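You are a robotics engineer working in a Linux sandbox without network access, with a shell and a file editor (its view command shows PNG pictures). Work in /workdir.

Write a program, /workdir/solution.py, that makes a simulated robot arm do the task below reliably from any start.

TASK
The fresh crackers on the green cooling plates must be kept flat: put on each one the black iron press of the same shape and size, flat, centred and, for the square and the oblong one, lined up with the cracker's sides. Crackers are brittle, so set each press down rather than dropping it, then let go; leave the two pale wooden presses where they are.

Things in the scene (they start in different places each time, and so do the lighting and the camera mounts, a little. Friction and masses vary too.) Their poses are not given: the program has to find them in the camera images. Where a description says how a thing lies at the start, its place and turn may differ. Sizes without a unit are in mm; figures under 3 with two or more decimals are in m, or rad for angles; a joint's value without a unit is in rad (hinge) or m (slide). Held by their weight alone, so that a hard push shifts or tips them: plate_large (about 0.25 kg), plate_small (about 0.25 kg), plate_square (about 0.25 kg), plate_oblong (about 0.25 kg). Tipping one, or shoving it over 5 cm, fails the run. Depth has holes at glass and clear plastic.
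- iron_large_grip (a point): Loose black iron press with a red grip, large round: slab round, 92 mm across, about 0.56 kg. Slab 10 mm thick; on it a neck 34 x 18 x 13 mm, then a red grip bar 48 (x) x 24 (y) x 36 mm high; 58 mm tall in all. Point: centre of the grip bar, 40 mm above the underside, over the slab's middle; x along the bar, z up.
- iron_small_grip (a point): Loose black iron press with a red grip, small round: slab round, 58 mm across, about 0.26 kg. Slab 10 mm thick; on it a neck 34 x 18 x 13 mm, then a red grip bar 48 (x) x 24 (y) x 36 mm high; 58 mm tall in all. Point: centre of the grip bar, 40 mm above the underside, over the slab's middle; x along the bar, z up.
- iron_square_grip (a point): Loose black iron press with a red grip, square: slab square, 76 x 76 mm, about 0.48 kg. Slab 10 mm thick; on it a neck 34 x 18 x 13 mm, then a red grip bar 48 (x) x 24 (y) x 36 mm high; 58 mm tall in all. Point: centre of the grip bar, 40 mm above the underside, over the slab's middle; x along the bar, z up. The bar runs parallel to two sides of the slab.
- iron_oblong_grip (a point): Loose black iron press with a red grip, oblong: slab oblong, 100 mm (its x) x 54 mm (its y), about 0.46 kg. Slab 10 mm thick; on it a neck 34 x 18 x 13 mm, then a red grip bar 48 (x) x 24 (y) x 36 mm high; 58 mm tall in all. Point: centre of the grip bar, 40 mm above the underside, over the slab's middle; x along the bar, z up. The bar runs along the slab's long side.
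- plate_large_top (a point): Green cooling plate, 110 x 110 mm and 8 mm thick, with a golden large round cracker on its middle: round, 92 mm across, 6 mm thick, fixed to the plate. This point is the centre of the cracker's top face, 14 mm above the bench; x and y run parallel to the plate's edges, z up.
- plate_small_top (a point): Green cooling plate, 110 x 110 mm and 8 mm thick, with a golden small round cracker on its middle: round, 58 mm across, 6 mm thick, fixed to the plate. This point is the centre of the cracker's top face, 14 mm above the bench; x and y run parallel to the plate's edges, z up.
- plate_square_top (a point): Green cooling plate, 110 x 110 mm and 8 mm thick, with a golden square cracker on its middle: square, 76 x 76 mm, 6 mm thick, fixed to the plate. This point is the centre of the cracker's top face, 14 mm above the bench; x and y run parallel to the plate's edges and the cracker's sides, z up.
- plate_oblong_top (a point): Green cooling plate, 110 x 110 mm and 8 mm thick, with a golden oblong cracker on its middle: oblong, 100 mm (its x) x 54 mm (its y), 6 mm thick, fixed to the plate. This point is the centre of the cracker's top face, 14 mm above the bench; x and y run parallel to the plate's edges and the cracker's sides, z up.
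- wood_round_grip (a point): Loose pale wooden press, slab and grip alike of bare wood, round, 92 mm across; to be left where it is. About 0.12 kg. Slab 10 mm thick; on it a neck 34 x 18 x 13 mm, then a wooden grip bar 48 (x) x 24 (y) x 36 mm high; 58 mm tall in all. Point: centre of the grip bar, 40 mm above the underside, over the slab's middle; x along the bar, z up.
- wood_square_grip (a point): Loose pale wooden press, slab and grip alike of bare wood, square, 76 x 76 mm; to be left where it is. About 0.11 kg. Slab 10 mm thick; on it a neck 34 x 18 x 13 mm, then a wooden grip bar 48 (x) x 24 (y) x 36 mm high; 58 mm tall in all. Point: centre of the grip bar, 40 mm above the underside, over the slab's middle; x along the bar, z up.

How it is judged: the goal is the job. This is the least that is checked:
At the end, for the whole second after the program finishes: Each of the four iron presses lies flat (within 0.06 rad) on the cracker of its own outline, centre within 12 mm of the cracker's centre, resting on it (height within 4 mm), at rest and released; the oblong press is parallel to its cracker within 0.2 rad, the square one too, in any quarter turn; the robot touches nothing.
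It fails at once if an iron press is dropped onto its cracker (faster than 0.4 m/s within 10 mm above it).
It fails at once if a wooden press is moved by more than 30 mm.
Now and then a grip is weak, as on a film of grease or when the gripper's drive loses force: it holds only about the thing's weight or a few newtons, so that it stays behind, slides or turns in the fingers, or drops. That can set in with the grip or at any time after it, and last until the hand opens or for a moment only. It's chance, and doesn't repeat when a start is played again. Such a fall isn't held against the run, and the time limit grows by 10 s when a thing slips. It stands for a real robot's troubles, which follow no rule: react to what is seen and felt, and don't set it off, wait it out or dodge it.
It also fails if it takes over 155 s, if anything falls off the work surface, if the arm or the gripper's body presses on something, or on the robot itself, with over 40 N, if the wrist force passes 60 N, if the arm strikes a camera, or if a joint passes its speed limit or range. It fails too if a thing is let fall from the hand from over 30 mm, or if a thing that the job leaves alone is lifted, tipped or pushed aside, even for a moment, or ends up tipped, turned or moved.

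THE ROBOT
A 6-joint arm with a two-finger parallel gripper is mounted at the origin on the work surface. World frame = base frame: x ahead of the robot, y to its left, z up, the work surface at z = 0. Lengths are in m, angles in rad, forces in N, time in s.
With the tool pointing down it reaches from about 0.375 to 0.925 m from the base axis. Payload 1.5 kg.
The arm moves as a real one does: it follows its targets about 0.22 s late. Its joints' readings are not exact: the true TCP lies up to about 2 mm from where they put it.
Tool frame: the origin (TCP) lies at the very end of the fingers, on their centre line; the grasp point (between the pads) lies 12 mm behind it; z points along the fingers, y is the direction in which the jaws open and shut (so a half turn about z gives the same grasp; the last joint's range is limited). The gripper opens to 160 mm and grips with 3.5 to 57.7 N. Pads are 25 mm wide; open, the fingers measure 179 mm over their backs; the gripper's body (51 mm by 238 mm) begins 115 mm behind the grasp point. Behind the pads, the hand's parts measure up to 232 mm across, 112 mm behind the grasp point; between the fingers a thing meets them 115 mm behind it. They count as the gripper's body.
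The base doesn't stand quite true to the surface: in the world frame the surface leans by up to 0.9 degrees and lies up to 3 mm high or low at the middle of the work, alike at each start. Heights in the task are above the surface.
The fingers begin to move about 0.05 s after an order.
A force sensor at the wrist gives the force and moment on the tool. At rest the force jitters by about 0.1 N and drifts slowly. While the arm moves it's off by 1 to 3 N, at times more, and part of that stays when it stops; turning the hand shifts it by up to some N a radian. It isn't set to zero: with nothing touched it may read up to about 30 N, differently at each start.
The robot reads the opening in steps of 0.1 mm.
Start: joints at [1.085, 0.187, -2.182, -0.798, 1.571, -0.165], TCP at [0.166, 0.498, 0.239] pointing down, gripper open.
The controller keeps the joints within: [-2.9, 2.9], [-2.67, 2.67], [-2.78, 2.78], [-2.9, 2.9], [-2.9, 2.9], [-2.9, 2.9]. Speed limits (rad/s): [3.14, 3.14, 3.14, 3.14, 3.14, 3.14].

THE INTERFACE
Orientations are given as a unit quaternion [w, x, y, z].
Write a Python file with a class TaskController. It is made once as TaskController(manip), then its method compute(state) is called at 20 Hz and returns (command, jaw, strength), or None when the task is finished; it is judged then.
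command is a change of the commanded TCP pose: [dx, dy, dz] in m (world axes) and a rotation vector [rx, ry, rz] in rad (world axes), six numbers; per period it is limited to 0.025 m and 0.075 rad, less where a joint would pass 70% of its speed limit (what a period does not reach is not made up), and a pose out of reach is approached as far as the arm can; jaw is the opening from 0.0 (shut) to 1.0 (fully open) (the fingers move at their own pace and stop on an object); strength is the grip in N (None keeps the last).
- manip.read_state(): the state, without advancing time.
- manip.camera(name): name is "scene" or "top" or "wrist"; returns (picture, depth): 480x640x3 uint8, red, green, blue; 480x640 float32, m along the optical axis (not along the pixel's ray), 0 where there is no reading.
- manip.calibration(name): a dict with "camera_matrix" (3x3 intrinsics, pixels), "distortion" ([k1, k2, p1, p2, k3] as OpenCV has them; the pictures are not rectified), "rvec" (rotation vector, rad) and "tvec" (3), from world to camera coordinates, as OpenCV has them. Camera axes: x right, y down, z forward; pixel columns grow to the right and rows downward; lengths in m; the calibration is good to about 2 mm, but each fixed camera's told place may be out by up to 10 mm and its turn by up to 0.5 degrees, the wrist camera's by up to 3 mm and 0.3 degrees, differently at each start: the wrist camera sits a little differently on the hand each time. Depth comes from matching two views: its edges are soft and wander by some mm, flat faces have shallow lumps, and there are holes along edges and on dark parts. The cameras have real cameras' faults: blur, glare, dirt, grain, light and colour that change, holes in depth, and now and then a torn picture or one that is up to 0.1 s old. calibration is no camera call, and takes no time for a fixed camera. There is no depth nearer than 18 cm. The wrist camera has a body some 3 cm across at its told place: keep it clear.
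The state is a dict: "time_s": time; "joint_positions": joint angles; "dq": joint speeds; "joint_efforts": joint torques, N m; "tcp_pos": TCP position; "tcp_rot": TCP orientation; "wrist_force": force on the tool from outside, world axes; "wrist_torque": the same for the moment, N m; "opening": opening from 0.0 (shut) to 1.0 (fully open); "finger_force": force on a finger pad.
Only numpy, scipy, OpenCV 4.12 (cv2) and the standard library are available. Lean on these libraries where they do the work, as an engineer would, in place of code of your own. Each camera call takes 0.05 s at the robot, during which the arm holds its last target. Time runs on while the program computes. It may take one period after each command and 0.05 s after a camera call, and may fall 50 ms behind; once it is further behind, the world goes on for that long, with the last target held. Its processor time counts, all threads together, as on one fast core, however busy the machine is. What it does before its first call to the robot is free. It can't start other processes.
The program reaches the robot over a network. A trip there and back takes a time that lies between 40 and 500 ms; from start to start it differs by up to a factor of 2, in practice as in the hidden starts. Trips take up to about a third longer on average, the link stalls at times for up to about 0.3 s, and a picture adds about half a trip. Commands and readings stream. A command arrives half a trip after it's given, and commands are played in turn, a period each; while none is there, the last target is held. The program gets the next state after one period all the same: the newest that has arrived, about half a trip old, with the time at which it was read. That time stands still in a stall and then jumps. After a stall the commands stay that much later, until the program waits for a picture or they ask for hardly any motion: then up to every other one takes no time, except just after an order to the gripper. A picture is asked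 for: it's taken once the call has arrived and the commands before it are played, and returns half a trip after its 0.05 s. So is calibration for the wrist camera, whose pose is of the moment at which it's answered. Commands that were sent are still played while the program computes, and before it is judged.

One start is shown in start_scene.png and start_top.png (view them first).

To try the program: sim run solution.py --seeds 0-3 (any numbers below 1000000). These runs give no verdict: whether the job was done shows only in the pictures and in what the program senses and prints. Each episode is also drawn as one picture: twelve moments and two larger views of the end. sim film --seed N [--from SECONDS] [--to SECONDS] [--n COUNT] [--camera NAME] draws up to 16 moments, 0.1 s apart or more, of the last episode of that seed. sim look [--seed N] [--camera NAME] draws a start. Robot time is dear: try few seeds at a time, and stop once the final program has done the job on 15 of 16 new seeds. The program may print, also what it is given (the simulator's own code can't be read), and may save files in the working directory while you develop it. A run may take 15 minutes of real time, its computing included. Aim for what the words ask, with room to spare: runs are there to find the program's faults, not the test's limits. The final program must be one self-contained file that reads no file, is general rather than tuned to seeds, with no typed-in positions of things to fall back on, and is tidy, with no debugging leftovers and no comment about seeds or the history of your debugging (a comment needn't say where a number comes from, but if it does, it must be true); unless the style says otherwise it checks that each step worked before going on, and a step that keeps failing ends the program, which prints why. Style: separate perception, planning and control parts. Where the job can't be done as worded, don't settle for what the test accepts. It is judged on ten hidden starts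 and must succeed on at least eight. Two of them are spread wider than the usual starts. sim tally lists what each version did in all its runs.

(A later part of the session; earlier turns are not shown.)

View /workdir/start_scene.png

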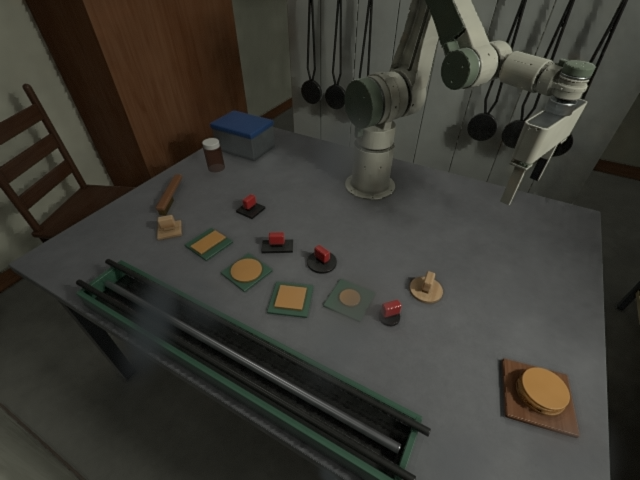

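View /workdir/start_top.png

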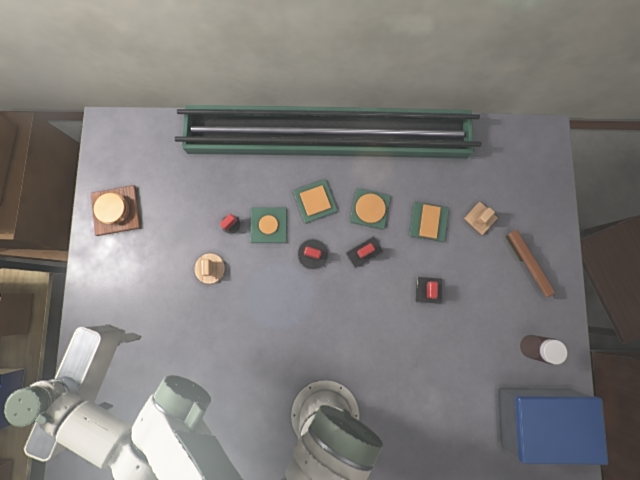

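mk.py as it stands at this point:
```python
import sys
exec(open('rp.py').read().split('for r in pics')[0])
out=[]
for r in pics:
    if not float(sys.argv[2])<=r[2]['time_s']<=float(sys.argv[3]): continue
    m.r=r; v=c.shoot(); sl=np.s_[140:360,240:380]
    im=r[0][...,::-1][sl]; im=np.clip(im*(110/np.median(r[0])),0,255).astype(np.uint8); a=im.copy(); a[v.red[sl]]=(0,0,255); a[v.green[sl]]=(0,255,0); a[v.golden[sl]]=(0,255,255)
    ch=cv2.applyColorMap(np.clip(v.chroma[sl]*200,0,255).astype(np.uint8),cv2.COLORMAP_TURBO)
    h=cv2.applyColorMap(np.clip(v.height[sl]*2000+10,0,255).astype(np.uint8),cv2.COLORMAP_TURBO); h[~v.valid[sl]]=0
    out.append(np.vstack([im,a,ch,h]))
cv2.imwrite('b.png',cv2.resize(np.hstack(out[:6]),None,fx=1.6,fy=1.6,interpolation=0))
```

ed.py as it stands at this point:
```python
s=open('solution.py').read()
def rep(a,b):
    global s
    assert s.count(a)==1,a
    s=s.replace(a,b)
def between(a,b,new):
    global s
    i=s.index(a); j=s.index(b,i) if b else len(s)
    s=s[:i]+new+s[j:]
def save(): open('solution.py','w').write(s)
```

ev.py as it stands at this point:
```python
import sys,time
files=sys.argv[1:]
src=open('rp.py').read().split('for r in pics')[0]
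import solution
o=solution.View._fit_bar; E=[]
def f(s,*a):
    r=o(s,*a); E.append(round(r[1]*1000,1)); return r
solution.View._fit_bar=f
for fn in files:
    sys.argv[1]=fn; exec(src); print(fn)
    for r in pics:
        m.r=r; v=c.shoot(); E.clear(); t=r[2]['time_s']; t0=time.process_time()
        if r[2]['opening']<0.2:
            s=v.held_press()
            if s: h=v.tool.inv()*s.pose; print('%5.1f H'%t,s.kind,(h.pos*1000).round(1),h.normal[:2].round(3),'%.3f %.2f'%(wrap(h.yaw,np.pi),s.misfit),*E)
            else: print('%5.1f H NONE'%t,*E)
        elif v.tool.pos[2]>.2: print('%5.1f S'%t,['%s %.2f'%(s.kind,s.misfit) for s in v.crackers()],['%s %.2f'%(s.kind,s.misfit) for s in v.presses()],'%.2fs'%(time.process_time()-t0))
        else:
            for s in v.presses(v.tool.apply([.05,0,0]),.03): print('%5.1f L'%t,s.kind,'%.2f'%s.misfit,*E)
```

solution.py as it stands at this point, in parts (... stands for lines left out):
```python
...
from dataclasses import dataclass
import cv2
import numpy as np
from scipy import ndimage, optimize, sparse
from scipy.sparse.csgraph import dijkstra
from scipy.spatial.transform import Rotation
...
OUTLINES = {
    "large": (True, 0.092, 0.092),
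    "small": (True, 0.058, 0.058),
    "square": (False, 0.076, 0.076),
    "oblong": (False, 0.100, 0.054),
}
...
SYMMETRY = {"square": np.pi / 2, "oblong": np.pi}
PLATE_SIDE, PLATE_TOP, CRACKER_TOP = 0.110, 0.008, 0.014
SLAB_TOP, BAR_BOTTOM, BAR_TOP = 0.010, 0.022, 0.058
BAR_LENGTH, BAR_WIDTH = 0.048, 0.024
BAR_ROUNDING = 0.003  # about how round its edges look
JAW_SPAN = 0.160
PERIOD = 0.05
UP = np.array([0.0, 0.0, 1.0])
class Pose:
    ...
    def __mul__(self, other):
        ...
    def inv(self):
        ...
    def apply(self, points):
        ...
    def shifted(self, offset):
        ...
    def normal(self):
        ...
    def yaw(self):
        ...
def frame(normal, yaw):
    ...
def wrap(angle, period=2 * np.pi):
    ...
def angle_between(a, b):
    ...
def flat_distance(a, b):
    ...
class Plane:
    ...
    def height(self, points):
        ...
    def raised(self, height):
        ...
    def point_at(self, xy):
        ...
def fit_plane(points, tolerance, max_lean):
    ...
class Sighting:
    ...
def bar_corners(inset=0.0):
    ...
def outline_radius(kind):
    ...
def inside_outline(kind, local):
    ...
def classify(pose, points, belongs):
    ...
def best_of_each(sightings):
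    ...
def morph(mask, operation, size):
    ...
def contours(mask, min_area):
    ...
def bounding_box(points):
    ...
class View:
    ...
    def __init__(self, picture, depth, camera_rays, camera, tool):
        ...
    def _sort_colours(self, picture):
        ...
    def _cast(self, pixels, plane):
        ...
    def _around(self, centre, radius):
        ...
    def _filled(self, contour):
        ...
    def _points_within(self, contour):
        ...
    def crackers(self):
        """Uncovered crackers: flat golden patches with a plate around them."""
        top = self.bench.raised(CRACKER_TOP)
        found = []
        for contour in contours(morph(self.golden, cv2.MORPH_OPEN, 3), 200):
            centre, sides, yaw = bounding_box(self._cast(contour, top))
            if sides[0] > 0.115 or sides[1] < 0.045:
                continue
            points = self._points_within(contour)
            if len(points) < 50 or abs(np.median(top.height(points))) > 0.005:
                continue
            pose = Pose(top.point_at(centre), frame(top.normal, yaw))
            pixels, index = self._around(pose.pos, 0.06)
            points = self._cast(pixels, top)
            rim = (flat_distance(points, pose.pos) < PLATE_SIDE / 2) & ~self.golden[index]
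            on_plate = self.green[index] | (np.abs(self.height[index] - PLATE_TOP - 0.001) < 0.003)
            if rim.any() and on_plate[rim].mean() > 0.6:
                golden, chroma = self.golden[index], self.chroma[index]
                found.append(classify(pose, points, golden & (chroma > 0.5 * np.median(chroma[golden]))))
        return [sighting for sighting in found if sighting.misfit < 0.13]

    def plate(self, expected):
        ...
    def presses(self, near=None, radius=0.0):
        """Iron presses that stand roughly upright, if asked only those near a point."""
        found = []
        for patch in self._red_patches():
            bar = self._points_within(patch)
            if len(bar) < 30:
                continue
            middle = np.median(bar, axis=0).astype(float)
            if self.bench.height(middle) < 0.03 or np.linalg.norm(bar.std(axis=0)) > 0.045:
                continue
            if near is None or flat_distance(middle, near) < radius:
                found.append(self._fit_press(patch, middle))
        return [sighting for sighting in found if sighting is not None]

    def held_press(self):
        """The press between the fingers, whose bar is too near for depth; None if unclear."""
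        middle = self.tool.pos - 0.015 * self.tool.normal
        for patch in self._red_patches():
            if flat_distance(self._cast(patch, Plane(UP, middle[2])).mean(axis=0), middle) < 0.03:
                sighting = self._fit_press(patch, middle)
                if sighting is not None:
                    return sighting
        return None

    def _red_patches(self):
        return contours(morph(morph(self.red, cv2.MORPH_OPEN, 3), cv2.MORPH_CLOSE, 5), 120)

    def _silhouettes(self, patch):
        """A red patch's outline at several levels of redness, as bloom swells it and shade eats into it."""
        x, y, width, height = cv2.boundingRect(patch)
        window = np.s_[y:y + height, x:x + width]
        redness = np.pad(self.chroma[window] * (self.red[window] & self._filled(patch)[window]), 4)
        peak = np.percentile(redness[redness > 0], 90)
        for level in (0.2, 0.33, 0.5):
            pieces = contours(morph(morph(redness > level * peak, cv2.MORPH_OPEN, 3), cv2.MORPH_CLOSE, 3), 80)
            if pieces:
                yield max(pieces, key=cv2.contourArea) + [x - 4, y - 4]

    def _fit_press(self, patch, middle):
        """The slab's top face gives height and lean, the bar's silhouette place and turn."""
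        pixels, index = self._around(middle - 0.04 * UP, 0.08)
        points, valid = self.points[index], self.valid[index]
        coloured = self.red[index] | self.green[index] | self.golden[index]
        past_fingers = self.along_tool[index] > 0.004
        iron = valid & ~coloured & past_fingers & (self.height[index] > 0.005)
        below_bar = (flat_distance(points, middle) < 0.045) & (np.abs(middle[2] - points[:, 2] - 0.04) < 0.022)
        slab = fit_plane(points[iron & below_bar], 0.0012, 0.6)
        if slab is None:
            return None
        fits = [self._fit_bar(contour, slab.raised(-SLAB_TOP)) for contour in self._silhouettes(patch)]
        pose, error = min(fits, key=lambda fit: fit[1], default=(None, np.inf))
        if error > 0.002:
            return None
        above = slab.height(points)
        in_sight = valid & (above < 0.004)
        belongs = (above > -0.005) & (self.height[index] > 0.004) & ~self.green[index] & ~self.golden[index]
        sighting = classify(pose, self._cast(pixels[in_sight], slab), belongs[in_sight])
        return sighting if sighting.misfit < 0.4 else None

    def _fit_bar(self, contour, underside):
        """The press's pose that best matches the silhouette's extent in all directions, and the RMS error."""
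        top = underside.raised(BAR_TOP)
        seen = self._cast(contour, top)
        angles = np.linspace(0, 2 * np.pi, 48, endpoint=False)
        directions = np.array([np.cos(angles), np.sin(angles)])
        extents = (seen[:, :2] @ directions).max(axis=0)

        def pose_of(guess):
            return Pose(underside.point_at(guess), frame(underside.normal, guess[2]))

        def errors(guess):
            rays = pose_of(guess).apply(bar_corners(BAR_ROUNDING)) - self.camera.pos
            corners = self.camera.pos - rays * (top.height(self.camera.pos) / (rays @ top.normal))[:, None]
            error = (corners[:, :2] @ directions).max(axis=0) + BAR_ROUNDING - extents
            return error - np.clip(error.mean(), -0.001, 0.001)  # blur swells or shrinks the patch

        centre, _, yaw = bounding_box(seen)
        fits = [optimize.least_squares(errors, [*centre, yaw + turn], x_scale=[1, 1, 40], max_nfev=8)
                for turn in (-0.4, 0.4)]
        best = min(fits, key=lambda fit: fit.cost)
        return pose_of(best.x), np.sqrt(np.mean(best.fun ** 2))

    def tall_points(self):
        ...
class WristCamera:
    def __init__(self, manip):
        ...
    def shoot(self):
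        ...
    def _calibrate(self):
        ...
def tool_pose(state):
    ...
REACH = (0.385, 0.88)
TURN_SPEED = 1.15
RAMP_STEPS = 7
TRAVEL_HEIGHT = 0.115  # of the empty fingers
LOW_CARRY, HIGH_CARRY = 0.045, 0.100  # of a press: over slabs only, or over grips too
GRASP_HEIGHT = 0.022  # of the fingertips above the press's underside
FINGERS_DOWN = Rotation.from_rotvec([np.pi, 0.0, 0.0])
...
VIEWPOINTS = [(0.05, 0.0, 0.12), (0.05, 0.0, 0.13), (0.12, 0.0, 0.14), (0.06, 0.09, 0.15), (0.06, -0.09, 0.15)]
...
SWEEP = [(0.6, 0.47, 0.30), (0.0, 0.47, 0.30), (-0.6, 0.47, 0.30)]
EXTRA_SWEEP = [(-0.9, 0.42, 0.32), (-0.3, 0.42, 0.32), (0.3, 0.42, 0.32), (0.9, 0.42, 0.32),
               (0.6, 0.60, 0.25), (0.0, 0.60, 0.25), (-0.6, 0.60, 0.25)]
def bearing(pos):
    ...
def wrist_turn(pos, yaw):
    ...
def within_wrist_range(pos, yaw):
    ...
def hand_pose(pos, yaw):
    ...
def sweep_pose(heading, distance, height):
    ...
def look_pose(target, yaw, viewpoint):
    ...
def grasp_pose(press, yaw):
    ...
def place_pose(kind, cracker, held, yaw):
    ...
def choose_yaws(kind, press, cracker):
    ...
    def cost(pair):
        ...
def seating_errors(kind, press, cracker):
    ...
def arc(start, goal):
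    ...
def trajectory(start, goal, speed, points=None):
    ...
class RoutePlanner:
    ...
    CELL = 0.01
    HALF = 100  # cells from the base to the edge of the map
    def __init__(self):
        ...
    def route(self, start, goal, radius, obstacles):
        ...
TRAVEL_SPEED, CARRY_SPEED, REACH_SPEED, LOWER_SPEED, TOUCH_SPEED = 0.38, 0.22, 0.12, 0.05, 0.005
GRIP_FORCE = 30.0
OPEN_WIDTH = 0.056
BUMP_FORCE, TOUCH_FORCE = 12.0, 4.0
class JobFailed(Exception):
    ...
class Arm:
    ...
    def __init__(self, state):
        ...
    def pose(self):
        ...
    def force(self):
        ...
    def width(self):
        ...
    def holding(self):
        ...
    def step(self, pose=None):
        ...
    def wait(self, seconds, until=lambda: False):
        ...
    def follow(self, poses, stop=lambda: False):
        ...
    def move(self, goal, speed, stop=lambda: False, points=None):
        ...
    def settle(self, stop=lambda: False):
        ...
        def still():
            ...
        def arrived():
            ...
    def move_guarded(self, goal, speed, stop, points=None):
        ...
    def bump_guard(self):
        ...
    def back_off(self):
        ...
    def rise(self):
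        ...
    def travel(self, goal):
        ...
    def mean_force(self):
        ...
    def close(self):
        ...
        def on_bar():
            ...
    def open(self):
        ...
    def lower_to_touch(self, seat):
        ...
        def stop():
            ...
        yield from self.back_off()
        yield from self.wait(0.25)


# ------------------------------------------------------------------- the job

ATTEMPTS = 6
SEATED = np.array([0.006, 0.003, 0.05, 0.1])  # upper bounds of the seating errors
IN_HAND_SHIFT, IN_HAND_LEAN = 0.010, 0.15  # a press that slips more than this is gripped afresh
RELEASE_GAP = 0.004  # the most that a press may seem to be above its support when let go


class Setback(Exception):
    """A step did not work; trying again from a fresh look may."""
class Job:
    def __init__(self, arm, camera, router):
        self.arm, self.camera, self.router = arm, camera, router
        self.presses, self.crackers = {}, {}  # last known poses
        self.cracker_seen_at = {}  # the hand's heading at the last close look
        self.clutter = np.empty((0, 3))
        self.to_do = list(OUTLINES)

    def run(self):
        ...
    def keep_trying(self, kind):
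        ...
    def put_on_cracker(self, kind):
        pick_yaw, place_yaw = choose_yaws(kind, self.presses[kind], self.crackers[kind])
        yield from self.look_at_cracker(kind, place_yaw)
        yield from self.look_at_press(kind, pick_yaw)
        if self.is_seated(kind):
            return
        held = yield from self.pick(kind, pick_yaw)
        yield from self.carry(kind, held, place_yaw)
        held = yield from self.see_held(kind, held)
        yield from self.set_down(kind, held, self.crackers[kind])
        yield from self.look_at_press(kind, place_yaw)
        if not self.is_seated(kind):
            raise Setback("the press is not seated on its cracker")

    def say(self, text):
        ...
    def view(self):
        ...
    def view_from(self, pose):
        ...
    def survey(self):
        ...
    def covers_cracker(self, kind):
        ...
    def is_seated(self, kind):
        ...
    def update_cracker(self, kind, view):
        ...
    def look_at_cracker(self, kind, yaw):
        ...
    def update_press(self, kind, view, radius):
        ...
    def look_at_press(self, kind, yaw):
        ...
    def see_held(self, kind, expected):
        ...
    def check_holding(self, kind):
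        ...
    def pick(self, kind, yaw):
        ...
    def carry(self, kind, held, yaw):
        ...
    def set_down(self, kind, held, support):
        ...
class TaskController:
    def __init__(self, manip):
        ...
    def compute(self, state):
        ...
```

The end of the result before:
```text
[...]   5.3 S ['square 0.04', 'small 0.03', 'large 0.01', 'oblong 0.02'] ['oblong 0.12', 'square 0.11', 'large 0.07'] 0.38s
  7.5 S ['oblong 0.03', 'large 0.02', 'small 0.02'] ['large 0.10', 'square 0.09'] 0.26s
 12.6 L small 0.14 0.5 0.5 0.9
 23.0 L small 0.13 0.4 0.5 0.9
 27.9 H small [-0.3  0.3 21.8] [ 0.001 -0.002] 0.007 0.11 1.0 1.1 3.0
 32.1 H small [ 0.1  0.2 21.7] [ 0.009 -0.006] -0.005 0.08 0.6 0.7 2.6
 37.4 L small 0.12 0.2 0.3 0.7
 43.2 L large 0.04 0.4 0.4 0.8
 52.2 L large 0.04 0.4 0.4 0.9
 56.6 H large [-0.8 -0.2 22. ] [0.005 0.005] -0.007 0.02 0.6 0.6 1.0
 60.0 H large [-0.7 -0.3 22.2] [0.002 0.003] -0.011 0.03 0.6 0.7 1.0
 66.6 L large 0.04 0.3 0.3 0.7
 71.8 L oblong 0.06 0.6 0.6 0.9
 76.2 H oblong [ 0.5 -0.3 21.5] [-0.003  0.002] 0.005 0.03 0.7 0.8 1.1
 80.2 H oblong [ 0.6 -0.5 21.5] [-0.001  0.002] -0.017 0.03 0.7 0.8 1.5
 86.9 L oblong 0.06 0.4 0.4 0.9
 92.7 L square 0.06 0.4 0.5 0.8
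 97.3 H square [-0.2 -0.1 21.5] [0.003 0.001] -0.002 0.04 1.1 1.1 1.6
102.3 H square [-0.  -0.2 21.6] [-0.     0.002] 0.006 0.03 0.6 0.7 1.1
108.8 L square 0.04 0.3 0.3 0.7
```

```bash
cd /workdir; python3 mk.py data/r32912.pkl 65 76; cp b.png a.png; python3 mk.py data/r78539.pkl 48 49; cp b.png c.png; python3 mk.py data/r78539.pkl 67 68; python3 -c "
import cv2,numpy as np
cv2.imwrite('b.png',np.hstack([cv2.imread(f+'.png') for f in 'acb']))"
```

View /workdir/b.png

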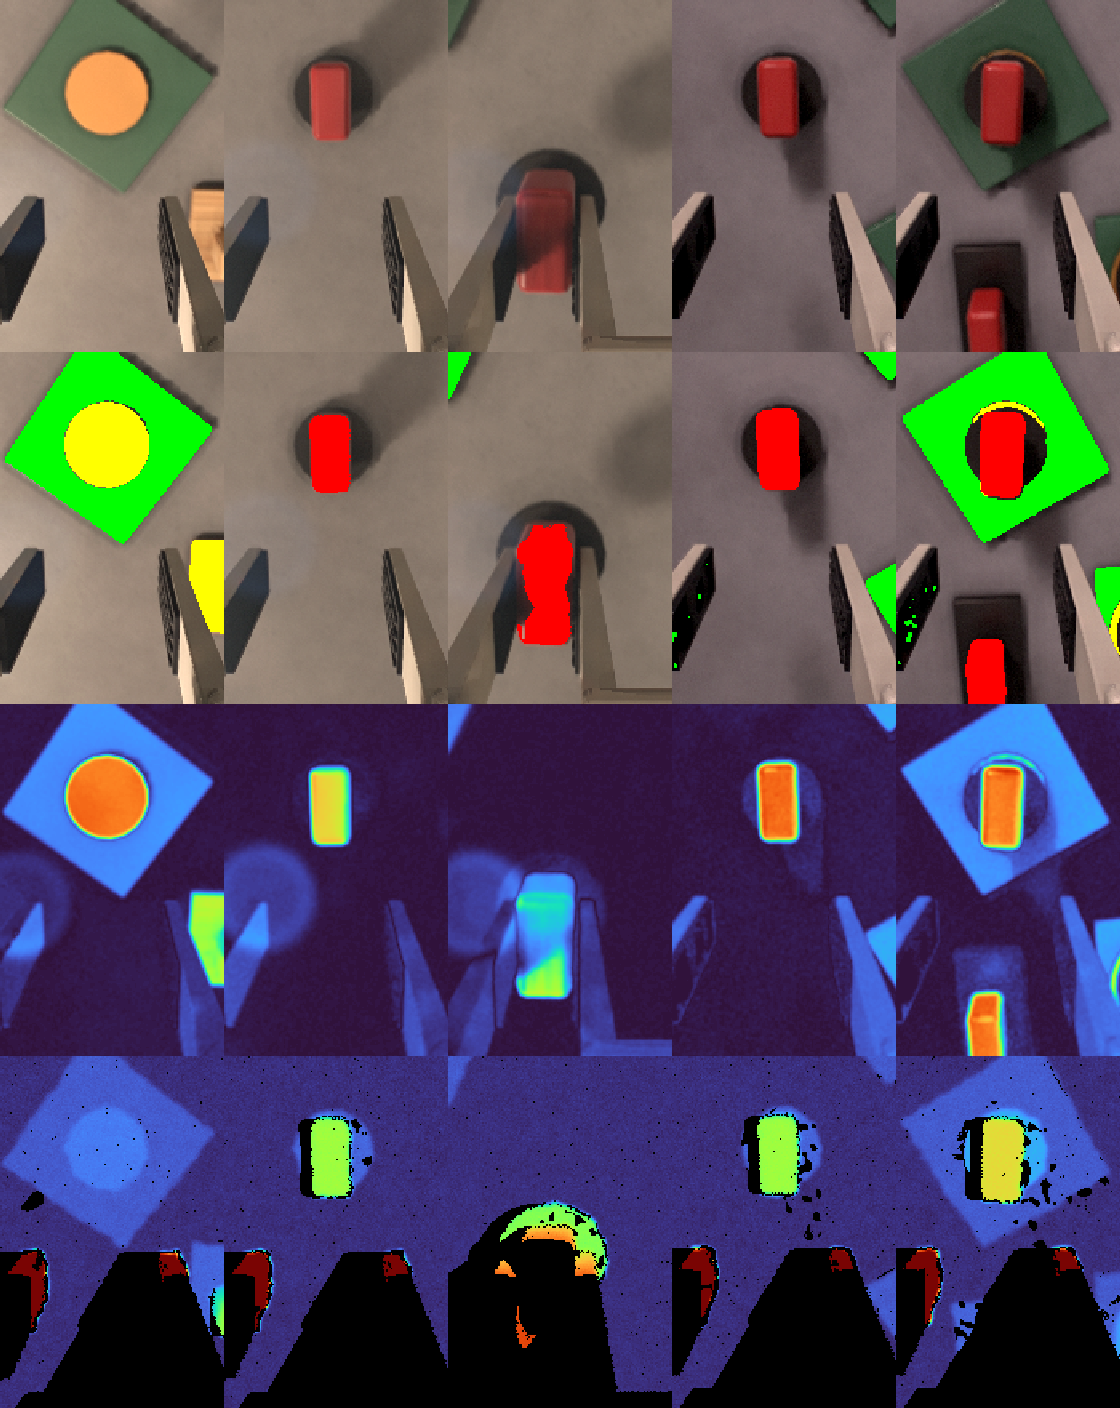

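```bash
cd /workdir; python3 - <<'E'
from ed import *
rep("(0.2, 0.33, 0.5)","(0.15, 0.25, 0.4)")
rep("sighting.misfit < 0.4 ","sighting.misfit < 0.55 ")
rep("sighting.misfit < 0.13","sighting.misfit < 0.15")
rep('''        slab = fit_plane(points[iron & below_bar], 0.0012, 0.6)
        if slab is None:
            return None
''','''        if np.sum(iron & below_bar) > 150:
            face, face_height = iron & below_bar, SLAB_TOP
        else:  # the bar hides nearly all of the slab
            face, face_height = valid & self.red[index] & past_fingers, BAR_TOP
        plane = fit_plane(points[face], 0.0012, 0.6)
        if plane is None:
            return None
        slab = plane.raised(SLAB_TOP - face_height)
''')
rep('''        yield from self.set_down(kind, held, self.crackers[kind])
        yield from self.look_at_press(kind, place_yaw)
        if not self.is_seated(kind):
''','''        yield from self.set_down(kind, held, self.crackers[kind].shifted(self.aim[kind]))
        yield from self.look_at_press(kind, place_yaw)
        if not self.is_seated(kind):
            miss = (self.presses[kind].pos - self.crackers[kind].pos) * [1, 1, 0]
            self.aim[kind] -= np.clip(miss / 2, -0.003, 0.003)
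''')
rep('''        self.clutter = np.empty((0, 3))
''','''        self.aim = {kind: np.zeros(3) for kind in OUTLINES}  # offsets that make up for earlier misses
        self.clutter = np.empty((0, 3))
''')
save()
E
sed -i 's/BAR_CORNERS/bar_corners()/' rp.py; python3 ev.py data/r*.pkl | grep -E "NONE| S |small"| cut -c1-170 | head -50; mkdir -p old; mv data/r* old; cat solution.py hook.py > dev.py; sim run dev.py --seeds 1;  sim run dev.py --seeds 4-7
```

```text
  2.7 S ['square 0.12', 'small 0.04', 'large 0.06'] ['large 0.11', 'small 0.23', 'square 0.09'] 0.44s
  5.2 S ['oblong 0.07', 'small 0.03', 'square 0.09', 'large 0.07'] ['oblong 0.10', 'square 0.17', 'large 0.07', 'small 0.32'] 0.54s
  7.6 S ['small 0.05', 'large 0.09', 'oblong 0.03', 'square 0.11'] ['small 0.30', 'large 0.09'] 0.30s
  2.6 S ['square 0.08', 'oblong 0.09', 'large 0.02', 'small 0.01'] ['square 0.09', 'large 0.08'] 0.30s
  4.7 S ['square 0.05', 'large 0.02', 'small 0.10', 'oblong 0.04'] ['small 0.22', 'oblong 0.14', 'square 0.14', 'large 0.06'] 0.53s
  6.8 S ['square 0.02', 'oblong 0.02'] ['small 0.35', 'oblong 0.11'] 0.37s
 71.2 L small 0.35 1.1 1.1 1.2
 75.5 H small [ 0.  -0.6 21.9] [ 0.002 -0.001] -0.002 0.15 1.6 1.6 1.6
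 80.2 H small [-0.1  0.1 21.9] [ 0.001 -0.006] 0.026 0.15 1.5 1.5 3.3
 85.7 L small 0.07 0.7 0.7 1.0
  2.7 S ['square 0.07', 'large 0.04', 'small 0.03', 'oblong 0.01'] ['oblong 0.12', 'small 0.17'] 0.38s
  5.2 S ['small 0.01', 'large 0.01', 'square 0.03', 'oblong 0.06'] ['large 0.13', 'square 0.09', 'oblong 0.15', 'small 0.20'] 0.35s
  7.3 S ['large 0.01', 'square 0.02'] ['square 0.13', 'large 0.07'] 0.28s
 48.7 L small 0.34 0.6 0.6 0.8
 55.0 L small 0.19 0.5 0.4 0.5
 59.4 H small [ 0.  -1.2 22.2] [-0.004  0.006] -0.035 0.08 0.4 0.5 0.8
 61.8 H small [-0.6 -1.5 21.9] [0.017 0.014] -0.019 0.08 0.4 0.4 0.9
 67.3 L small 0.25 0.4 0.4 0.5
  2.7 S ['small 0.08', 'large 0.03', 'oblong 0.04', 'square 0.02'] ['square 0.12', 'small 0.24', 'large 0.05', 'oblong 0.11'] 0.44s
  5.3 S ['square 0.04', 'small 0.03', 'large 0.01', 'oblong 0.02'] ['oblong 0.12', 'square 0.11', 'large 0.07'] 0.49s
  7.5 S ['oblong 0.03', 'large 0.02', 'small 0.02'] ['large 0.10', 'square 0.09'] 0.28s
 12.6 L small 0.14 0.5 0.5 0.6
 23.0 L small 0.13 0.4 0.4 0.7
 27.9 H small [-0.3  0.3 21.8] [ 0.001 -0.002] 0.008 0.11 1.0 1.0 1.2
 32.1 H small [ 0.1  0.2 21.7] [ 0.009 -0.006] -0.005 0.08 0.6 0.6 1.0
 37.4 L small 0.12 0.2 0.2 0.4
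seed 1: ran (82.65 s, 1.73 s of it while the program computed)
  peaks (forces smoothed over 0.04 s; joint_speed as a share of its limit): {'wrist_N': 13.7, 'joint_speed': 0.47}
  printed:
    [ 25.6 s] oblong: 0.8 mm off centre, 0.1 mm off in height, leaning 0.003 rad, turned 0.015 rad
    [ 46.0 s] square: 0.3 mm off centre, 0.0 mm off in height, leaning 0.002 rad, turned 0.014 rad
    [ 63.4 s] large: 0.6 mm off centre, 0.1 mm off in height, leaning 0.002 rad, turned 0.000 rad
    [ 80.6 s] small: 2.1 mm off centre, 0.1 mm off in height, leaning 0.005 rad, turned 0.000 rad
    [ 80.6 s] all four presses are on their crackers
    data/r24007.pkl
seed 1 drawn, picture: /workdir/pics/film_6_1.png
1 run
seed 4: ran (79.47 s, 1.4 s of it while the program computed)
  peaks (forces smoothed over 0.04 s; joint_speed as a share of its limit): {'wrist_N': 13.44, 'joint_speed': 0.34}
  printed:
    [ 24.2 s] small: 1.8 mm off centre, 0.0 mm off in height, leaning 0.014 rad, turned 0.000 rad
    [ 41.5 s] oblong: 1.5 mm off centre, 0.1 mm off in height, leaning 0.007 rad, turned 0.035 rad
    [ 59.1 s] large: 2.0 mm off centre, 0.2 mm off in height, leaning 0.002 rad, turned 0.000 rad
    [ 77.4 s] square: 2.1 mm off centre, 0.1 mm off in height, leaning 0.002 rad, turned 0.011 rad
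    [ 77.4 s] all four presses are on their crackers
    data/r61875.pkl
seed 5: ran (92.35 s, 1.42 s of it while the program computed)
  peaks (forces smoothed over 0.04 s; joint_speed as a share of its limit): {'wrist_N': 10.69, 'joint_speed': 0.47}
  printed:
    [ 23.2 s] square: 2.5 mm off centre, 0.0 mm off in height, leaning 0.003 rad, turned 0.090 rad
    [ 41.1 s] large: 1.3 mm off centre, 0.2 mm off in height, leaning 0.002 rad, turned 0.000 rad
    [ 58.1 s] small: 3.4 mm off centre, 0.1 mm off in height, leaning 0.008 rad, turned 0.000 rad
    [ 75.8 s] oblong: 1.3 mm off centre, 0.1 mm off in height, leaning 0.003 rad, turned 0.119 rad
    [ 75.8 s] oblong: the press is not seated on its cracker
    [ 77.3 s] oblong: 1.2 mm off centre, 0.1 mm off in height, leaning 0.003 rad, turned 0.110 rad
    [ 89.0 s] oblong: 2.4 mm off centre, 0.1 mm off in height, leaning 0.006 rad, turned 0.106 rad
    [ 89.0 s] oblong: the press is not seated on its cracker
    [ 90.4 s] oblong: 2.2 mm off centre, 0.0 mm off in height, leaning 0.002 rad, turned 0.100 rad
    [ 90.4 s] all four presses are on their crackers
    data/r15400.pkl
seed 6: ran (87.58 s, 1.07 s of it while the program computed)
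  peaks (forces smoothed over 0.04 s; joint_speed as a share of its limit): {'wrist_N': 10.97, 'joint_speed': 0.4}
  printed:
    [ 16.7 s] oblong: the press slipped out of the fingers
    [ 30.3 s] oblong: 1.8 mm off centre, 0.1 mm off in height, leaning 0.004 rad, turned 0.017 rad
    [ 49.0 s] square: 2.0 mm off centre, 0.2 mm off in height, leaning 0.003 rad, turned 0.006 rad
    [ 67.9 s] large: 1.0 mm off centre, 0.1 mm off in height, leaning 0.002 rad, turned 0.000 rad
    [ 77.6 s] small: not seen clearly in the hand, going by feel
    [ 85.7 s] small: 2.8 mm off centre, 0.0 mm off in height, leaning 0.016 rad, turned 0.000 rad
    [ 85.7 s] all four presses are on their crackers
    data/r11855.pkl
seed 7: ran (83.08 s, 1.37 s of it while the program computed)
  peaks (forces smoothed over 0.04 s; joint_speed as a share of its limit): {'wrist_N': 12.82, 'joint_speed': 0.52}
  printed:
    [ 25.5 s] small: 2.2 mm off centre, 0.4 mm off in height, leaning 0.003 rad, turned 0.000 rad
    [ 44.0 s] oblong: 0.5 mm off centre, 0.3 mm off in height, leaning 0.001 rad, turned 0.002 rad
    [ 61.0 s] large: 2.3 mm off centre, 0.3 mm off in height, leaning 0.004 rad, turned 0.000 rad
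    [ 81.1 s] square: 0.7 mm off centre, 0.1 mm off in height, leaning 0.001 rad, turned 0.015 rad
    [ 81.1 s] all four presses are on their crackers
    data/r1882.pkl
seed 4 drawn, picture: /workdir/pics/film_10_4.png
seed 5 drawn, picture: /workdir/pics/film_10_5.png
seed 6 drawn, picture: /workdir/pics/film_10_6.png
seed 7 drawn, picture: /workdir/pics/film_10_7.png
4 run
```

```bash
cd /workdir; python3 ev.py data/r15400.pkl data/r11855.pkl data/r61875.pkl| grep -v " S "; python3 mk.py data/r15400.pkl 62 78; cp b.png a.png; python3 mk.py data/r11855.pkl 77.5 78.2; python3 -c "
import cv2,numpy as np
cv2.imwrite('b.png',np.hstack([cv2.imread(f+'.png') for f in 'ab']))"
```

View /workdir/b.png

```text
data/r15400.pkl
 11.3 L square 0.05 0.4 0.4 0.5
 15.7 H square [-0.4 -3.  22.2] [0.003 0.004] 0.113 0.14 1.3 1.4 1.5
 17.9 H square [ 0.3 -2.8 22.2] [0.003 0.004] 0.073 0.10 1.3 1.3 9.0
 23.5 L square 0.11 0.4 0.4 0.5
 28.4 L large 0.05 0.4 0.3 0.5
 32.8 H large [-1.7 -2.7 22.5] [0.002 0.002] 0.099 0.06 1.4 1.4 1.5
 35.5 H large [-1.6 -2.8 22.5] [0.001 0.004] 0.094 0.07 1.5 1.5 1.5
 41.5 L large 0.07 0.3 0.3 0.7
 45.8 L small 0.16 0.5 0.4 0.6
 50.1 H small [-1.  -2.9 22.3] [0.004 0.005] 0.115 0.25 1.2 1.2 10.7
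 52.3 H small [-2.2 -3.1 21.8] [ 0.024 -0.007] 0.070 0.32 1.5 1.4 10.5
 58.4 L small 0.30 0.6 0.5 0.7
 63.1 L oblong 0.06 0.3 0.4 0.7
 67.4 H oblong [ 0.4 -0.2 22. ] [0.004 0.004] 0.007 0.03 1.2 0.7 5.6
 70.4 H oblong [-0.9 -2.6 22.1] [0.002 0.001] 0.102 0.09 1.3 7.5 9.0
 76.2 L oblong 0.09 0.4 0.3 0.6
 77.6 L oblong 0.10 0.4 0.4 0.7
 81.9 H oblong [ 0.3 -0.9 22.2] [0.004 0.001] -0.015 0.06 1.3 0.8 8.3
 83.4 H oblong [-0.8 -2.7 22.4] [0.001 0.001] 0.097 0.08 1.3 7.9 9.3
 89.3 L oblong 0.08 0.4 0.4 0.5
 90.8 L oblong 0.10 0.3 0.4 0.7
data/r11855.pkl
 11.7 L oblong 0.08 0.6 0.6 1.2
 18.3 L oblong 0.07 0.7 0.7 1.2
 22.7 H oblong [ 0.6 -0.3 22.2] [ 0.002 -0.   ] -0.016 0.03 0.7 0.8 1.0
 25.1 H oblong [ 0.4 -0.1 22.5] [-0.002 -0.005] -0.011 0.04 0.7 0.7 1.0
 30.7 L oblong 0.05 0.5 0.6 0.9
 35.6 L square 0.06 0.5 0.5 0.8
 40.2 H square [ 0.9  0.  22. ] [0.003 0.002] -0.018 0.04 0.8 0.9 1.3
 43.4 H square [ 0.6 -0.1 22. ] [-0.001  0.001] -0.005 0.06 0.8 0.9 2.8
 49.3 L square 0.06 0.5 0.5 0.9
 54.1 L large 0.05 0.9 0.9 1.2
 58.6 H large [ 0.5  0.1 22.3] [-0.001  0.001] -0.010 0.04 1.1 1.1 1.1
 62.6 H large [ 0.4  0.1 22.3] [-0.  0.] -0.008 0.05 0.9 0.9 1.3
 68.3 L large 0.05 0.3 0.3 0.7
 72.6 L small 0.14 0.5 0.5 0.9
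 77.1 H NONE 2.4 2.4 3.4
 77.5 H NONE 2.9 2.9 3.6
 80.5 H small [-1.5 -0.1 21.8] [0.015 0.008] -0.012 0.23 1.8 1.8 3.4
 86.0 L small 0.11 0.6 0.6 0.9
data/r61875.pkl
 11.9 L small 0.22 0.6 0.5 0.7
 16.6 H small [-0.8 -1.2 21.6] [ 0.032 -0.005] -0.052 0.12 0.7 0.8 1.4
 19.0 H small [-0.5 -1.4 21.8] [0.028 0.003] -0.034 0.09 0.6 0.6 0.9
 24.5 L small 0.23 0.5 0.5 0.7
 28.9 L oblong 0.06 0.4 0.5 0.7
 33.5 H oblong [ 0.3 -1.1 21.9] [ 0.007 -0.001] -0.008 0.03 0.5 0.5 0.8
 35.9 H oblong [ 0.6 -1.8 22.1] [0.001 0.003] -0.052 0.04 0.9 0.9 1.1
 41.9 L oblong 0.07 0.3 0.4 0.7
 46.2 L large 0.07 0.3 0.4 0.5
 50.7 H large [ 1.  -1.  22.2] [-0.  0.] -0.020 0.03 0.7 0.7 1.1
 53.7 H large [ 0.9 -1.2 22.1] [0.003 0.002] -0.017 0.04 0.7 0.7 1.0
 59.5 L large 0.04 0.3 0.3 0.6
 63.7 L square 0.06 0.4 0.4 0.6
 68.3 H square [ 1.  -1.4 22.2] [-0.003  0.002] -0.038 0.04 0.7 0.7 1.0
 72.0 H square [ 0.9 -1.1 22.2] [-0.001 -0.001] -0.027 0.03 0.6 0.6 1.0
 77.8 L square 0.06 0.3 0.4 0.6
```

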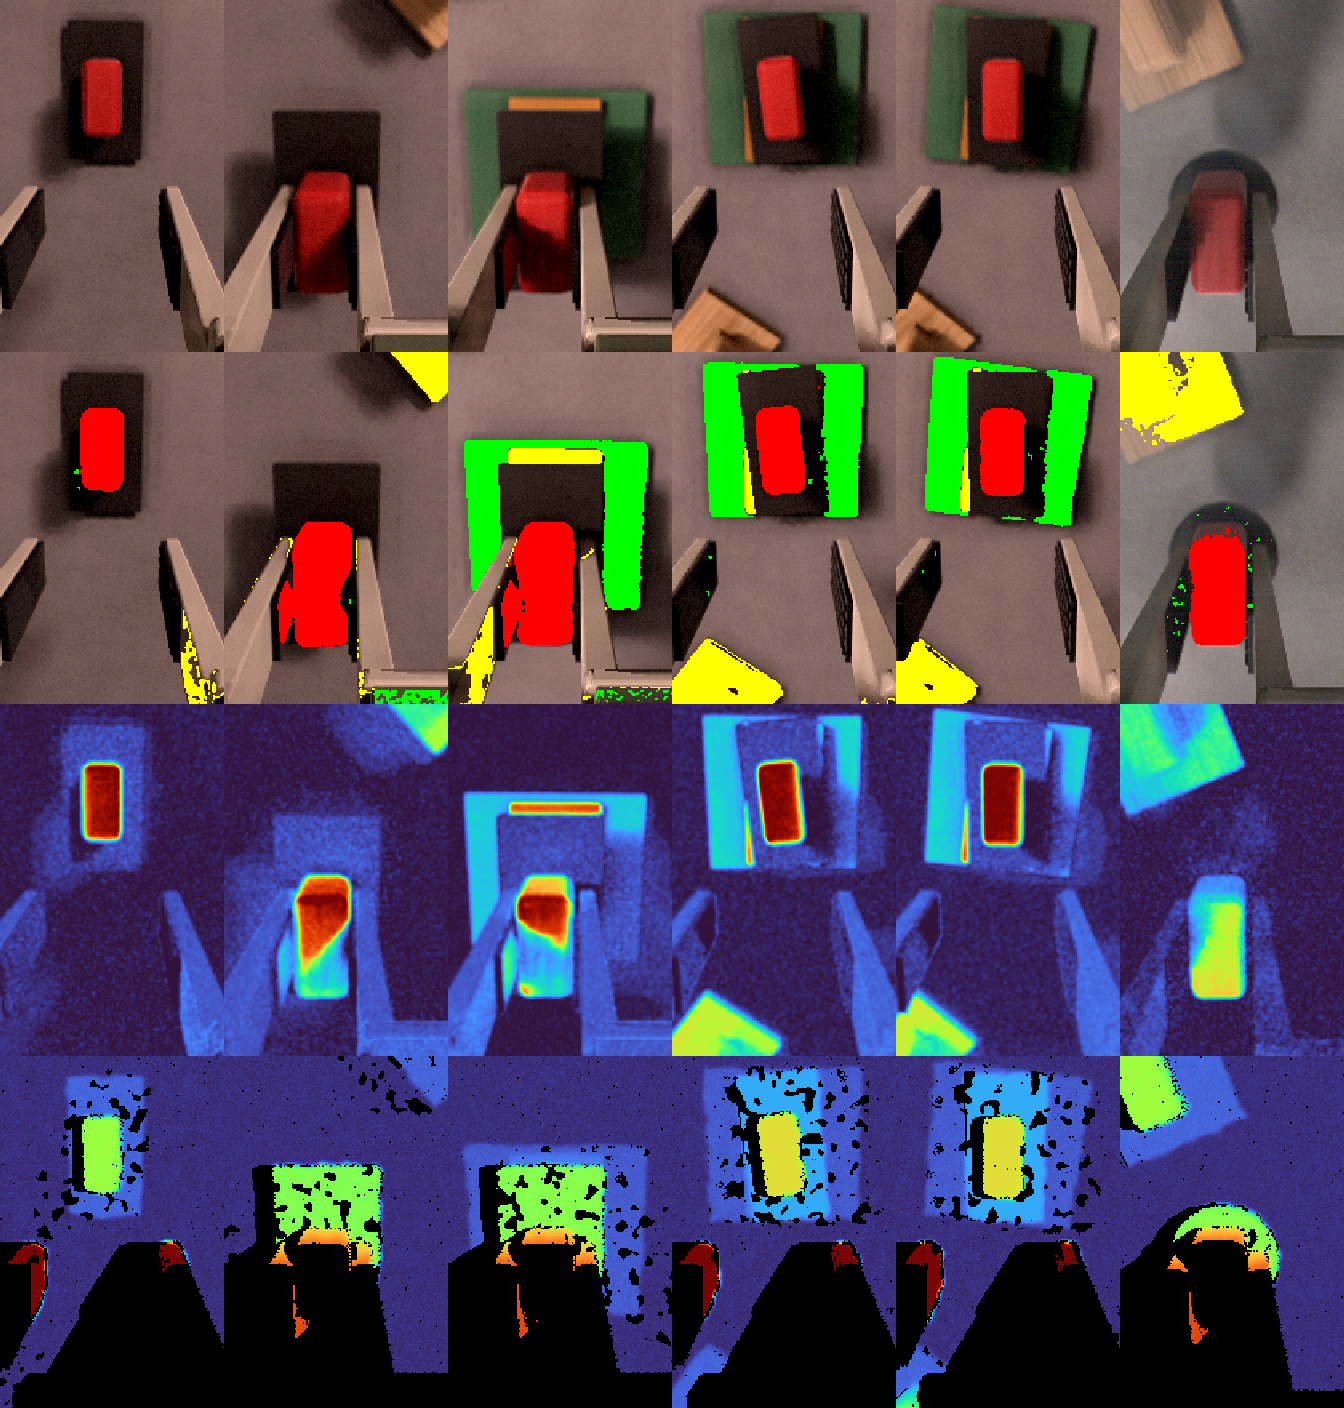

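```bash
cd /workdir; python3 - <<'E'
from ed import *
rep("found.append(self._fit_press(patch, middle))","found.append(self._fit_press(patch, middle, gripped=False))")
rep("sighting = self._fit_press(patch, middle)","sighting = self._fit_press(patch, middle, gripped=True)")
rep("def _fit_press(self, patch, middle):","def _fit_press(self, patch, middle, gripped):")
rep("def _silhouettes(self, patch):","def _silhouettes(self, patch, least_width):")
rep("cv2.MORPH_OPEN, 3), cv2.MORPH_CLOSE, 3), 80)","cv2.MORPH_OPEN, least_width), 80)")
rep("morph(morph(redness","morph(redness")
rep("self._filled(patch)[window]), 4)","self._filled(patch)[window]), 1)")
rep("[x - 4, y - 4]","[x - 1, y - 1]")
rep('''        slab = plane.raised(SLAB_TOP - face_height)
        fits = [self._fit_bar(contour, slab.raised(-SLAB_TOP)) for contour in self._silhouettes(patch)]
''','''        if gripped:
            plane = self._squared_to_pads(plane, points[face])
        slab = plane.raised(SLAB_TOP - face_height)
        least_width = 11 if gripped else 3  # pixels; a pad mirrors the bar as a narrow red strip
        fits = [self._fit_bar(contour, slab.raised(-SLAB_TOP), gripped)
                for contour in self._silhouettes(patch, least_width)]
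''')
rep('''    def _fit_bar(self, contour, underside):''','''    def _squared_to_pads(self, plane, points):
        """A gripped press can only swing about the jaw axis; a slight swing is taken as noise."""
        swing = np.arcsin(self.tool.rot.inv().apply(plane.normal)[0])
        swing = swing if abs(swing) > 0.045 else 0.0
        normal = self.tool.rot.apply([np.sin(swing), 0.0, -np.cos(swing)])
        return Plane(normal, np.median(points[np.abs(plane.height(points)) < 0.002] @ normal))

    def _fit_bar(self, contour, underside, gripped):''')
rep('''            return Pose(underside.point_at(guess), frame(underside.normal, guess[2]))
''','''            return Pose(underside.point_at(guess), frame(underside.normal, self.tool.yaw if gripped else guess[2]))
''')
rep('''        fits = [optimize.least_squares(errors, [*centre, yaw + turn], x_scale=[1, 1, 40], max_nfev=8)
                for turn in (-0.4, 0.4)]
''','''        starts = [centre] if gripped else [[*centre, yaw - 0.4], [*centre, yaw + 0.4]]
        fits = [optimize.least_squares(errors, start, x_scale=[1, 1, 40][:len(start)], max_nfev=8)
                for start in starts]
''')
rep("0.05, 0.1])","0.05, 0.08])")
save()
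E
python3 ev.py data/r*.pkl old/r3* old/r7* old/r9* | grep -E " H |pkl"
```

```text
data/r11855.pkl
 22.7 H oblong [ 0.7 -0.2 22.3] [0. 0.] 0.000 0.03 0.7 0.8 1.1
 25.1 H oblong [ 0.3 -0.4 22.4] [-0.  0.] 0.000 0.04 0.9 0.9 1.1
 40.2 H square [ 0.9  0.  22. ] [ 0. -0.] 0.000 0.04 0.8 0.9 1.4
 43.4 H square [ 0.2  0.2 22. ] [0. 0.] 0.000 0.08 1.3 1.3 3.0
 58.6 H large [ 0.5  0.2 22.2] [-0.  0.] 0.000 0.04 1.1 1.1 1.1
 62.6 H large [ 0.   0.4 22.2] [ 0. -0.] 0.000 0.06 1.3 1.3 1.9
 77.1 H NONE 3.0 3.0 3.5
 77.5 H NONE 3.0 3.0 3.7
 80.5 H NONE 3.0 3.0 3.5
data/r15400.pkl
 15.7 H square [ 0.6 -1.6 22.3] [-0.  0.] 0.000 0.02 1.4 1.3 1.5
 17.9 H square [ 1.3 -0.7 22.3] [0. 0.] 0.000 0.03 1.3 0.7 9.4
 32.8 H large [-0.5 -0.1 22.5] [-0.  0.] 0.000 0.03 1.5 1.5 1.2
 35.5 H large [-0.5 -0.1 22.6] [0. 0.] 0.000 0.04 1.6 1.5 1.2
 50.1 H small [ 0.3 -0.6 22.4] [-0. -0.] 0.000 0.10 1.1 0.7 11.2
 52.3 H small [-0.4 -1.2 22.3] [-0. -0.] 0.000 0.12 1.7 1.7 11.0
 67.4 H oblong [ 0.6 -0.3 22.1] [0. 0.] -0.000 0.04 1.2 0.9 6.6
 70.4 H oblong [ 0.2 -1.5 22.2] [ 0. -0.] 0.000 0.05 1.2 8.1 9.7
 81.9 H oblong [ 0.3 -1.7 22.3] [0. 0.] 0.000 0.05 1.3 7.3 9.0
 83.4 H oblong [ 0.5 -1.2 22.4] [ 0. -0.] 0.000 0.06 1.0 8.4 9.9
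data/r1882.pkl
 17.1 H small [ 0.2 -1.6 22.3] [-0. -0.] 0.000 0.08 0.8 0.8 1.5
 20.1 H small [ 0.3 -1.4 22.3] [0. 0.] 0.000 0.20 0.8 0.8 1.2
 36.0 H oblong [ 0.7 -1.5 22.3] [-0.  0.] 0.000 0.04 0.9 1.0 1.4
 38.8 H oblong [ 0.8 -1.9 22.3] [-0. -0.] 0.000 0.05 0.7 0.8 1.2
 53.4 H large [ 1.6 -1.6 22.4] [-0. -0.] 0.000 0.04 0.8 0.8 1.1
 55.7 H large [ 1.5 -1.6 22.4] [ 0. -0.] -0.000 0.04 0.9 0.9 1.3
 71.9 H square [ 1.3 -1.6 22.6] [-0.  0.] 0.000 0.05 0.8 0.8 1.2
 75.7 H square [ 1.3 -1.5 22.7] [0. 0.] 0.000 0.06 0.7 0.7 1.1
data/r24007.pkl
 17.2 H oblong [ 0.8 -3.2 21.2] [0. 0.] 0.000 0.03 0.5 0.8 5.3
 20.2 H oblong [ 0.7 -2.9 21.2] [0. 0.] 0.000 0.06 0.3 0.5 1.2
 36.0 H square [-0.2 -2.9 21.8] [-0. -0.] 0.000 0.04 0.7 0.3 0.6
 40.5 H square [ 0.2 -2.9 21.8] [ 0. -0.] 0.000 0.06 2.6 0.4 0.9
 55.4 H large [-0.  -2.9 22.2] [-0. -0.] 0.000 0.03 0.5 0.3 0.8
 57.9 H large [-0.5 -2.3 22.2] [ 0. -0.] 0.000 0.05 1.3 0.5 0.7
 73.2 H small [-0.5 -3.  21.9] [0. 0.] 0.000 0.10 0.8 0.4 1.0
 75.5 H small [-0.5 -2.9 21.9] [0. 0.] 0.000 0.10 1.0 0.5 1.2
data/r61875.pkl
 16.6 H small [ 0.1 -1.3 22.3] [0. 0.] 0.000 0.08 0.8 0.9 1.5
 19.0 H small [ 0.2 -1.2 22.4] [0. 0.] 0.000 0.08 0.6 0.7 1.0
 33.5 H oblong [ 0.5 -1.1 22.1] [ 0. -0.] 0.000 0.03 0.5 0.5 0.9
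 35.9 H oblong [ 0.6 -1.3 22.2] [-0.  0.] 0.000 0.03 0.8 0.8 1.3
 50.7 H large [ 1.  -0.9 22.2] [-0. -0.] 0.000 0.03 0.7 0.8 9.8
 53.7 H large [ 1.  -1.  22.2] [-0. -0.] 0.000 0.04 0.7 0.7 1.0
 68.3 H square [ 0.9 -1.1 22.2] [0. 0.] 0.000 0.04 0.7 0.7 1.1
 72.0 H square [ 0.8 -1.  22.2] [-0.  0.] 0.000 0.04 0.6 0.6 7.8
old/r32912.pkl
 22.5 H NONE 7.8 7.8 10.6
 26.4 H square [ 0.9 -0.9 25.8] [-0.  0.] 0.000 0.04 1.0 1.0 1.8
 40.1 H oblong [-0.1  0.3 22.2] [0. 0.] 0.000 0.05 1.7 1.7 1.9
 43.6 H oblong [ 0.2 -0.9 22.2] [0. 0.] 0.000 0.02 1.0 1.0 3.3
 57.3 H large [ 0.7 -0.4 22.3] [-0. -0.] 0.000 0.03 0.6 0.7 1.0
 59.3 H large [ 0.7 -0.4 22.3] [-0. -0.] -0.000 0.03 0.6 0.7 1.0
 75.5 H NONE 2.2 2.2 2.2
 80.2 H small [ 0.1  1.  21.9] [-0.  0.] 0.000 0.19 2.0 2.0 4.0
old/r78539.pkl
 15.8 H square [ 0.5 -1.2 22.1] [ 0. -0.] 0.000 0.03 0.6 0.7 1.0
 18.1 H square [ 0.3 -1.  22.1] [0. 0.] 0.000 0.04 0.6 0.6 0.9
 33.5 H large [-1.3 -0.7 22.1] [-0.  0.] 0.000 0.04 0.6 0.6 0.8
 37.2 H large [-0.6 -0.9 22.1] [0. 0.] 0.000 0.04 0.7 0.8 1.1
 59.4 H small [-0.1 -0.8 22.2] [-0. -0.] 0.000 0.09 0.5 0.5 0.9
 61.8 H small [-0.2 -0.8 22.3] [0. 0.] 0.000 0.11 0.5 0.5 1.0
 77.0 H oblong [ 0.1 -0.9 22.1] [ 0. -0.] 0.000 0.03 0.5 0.6 1.1
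 80.6 H oblong [ 0.1 -1.4 22.1] [0. 0.] 0.000 0.05 0.6 0.8 10.4
old/r95772.pkl
 27.9 H small [-0.3  0.2 21.8] [0. 0.] 0.000 0.11 1.1 1.1 1.3
 32.1 H small [ 0.3 -0.  21.8] [0. 0.] 0.000 0.06 0.6 0.6 1.0
 56.6 H large [-0.7 -0.1 22.2] [-0.  0.] 0.000 0.02 0.6 0.6 0.8
 60.0 H large [-0.7 -0.1 22.2] [ 0. -0.] 0.000 0.03 0.7 0.7 0.8
 76.2 H oblong [ 0.5 -0.3 21.5] [-0.  0.] 0.000 0.03 0.7 0.7 0.9
 80.2 H oblong [ 0.5 -0.3 21.5] [0. 0.] 0.000 0.03 0.7 0.7 1.0
 97.3 H square [-0.1 -0.  21.6] [0. 0.] 0.000 0.04 1.1 1.1 1.2
102.3 H square [ 1.1 -0.1 21.6] [0. 0.] -0.000 0.04 1.2 1.2 1.4
```

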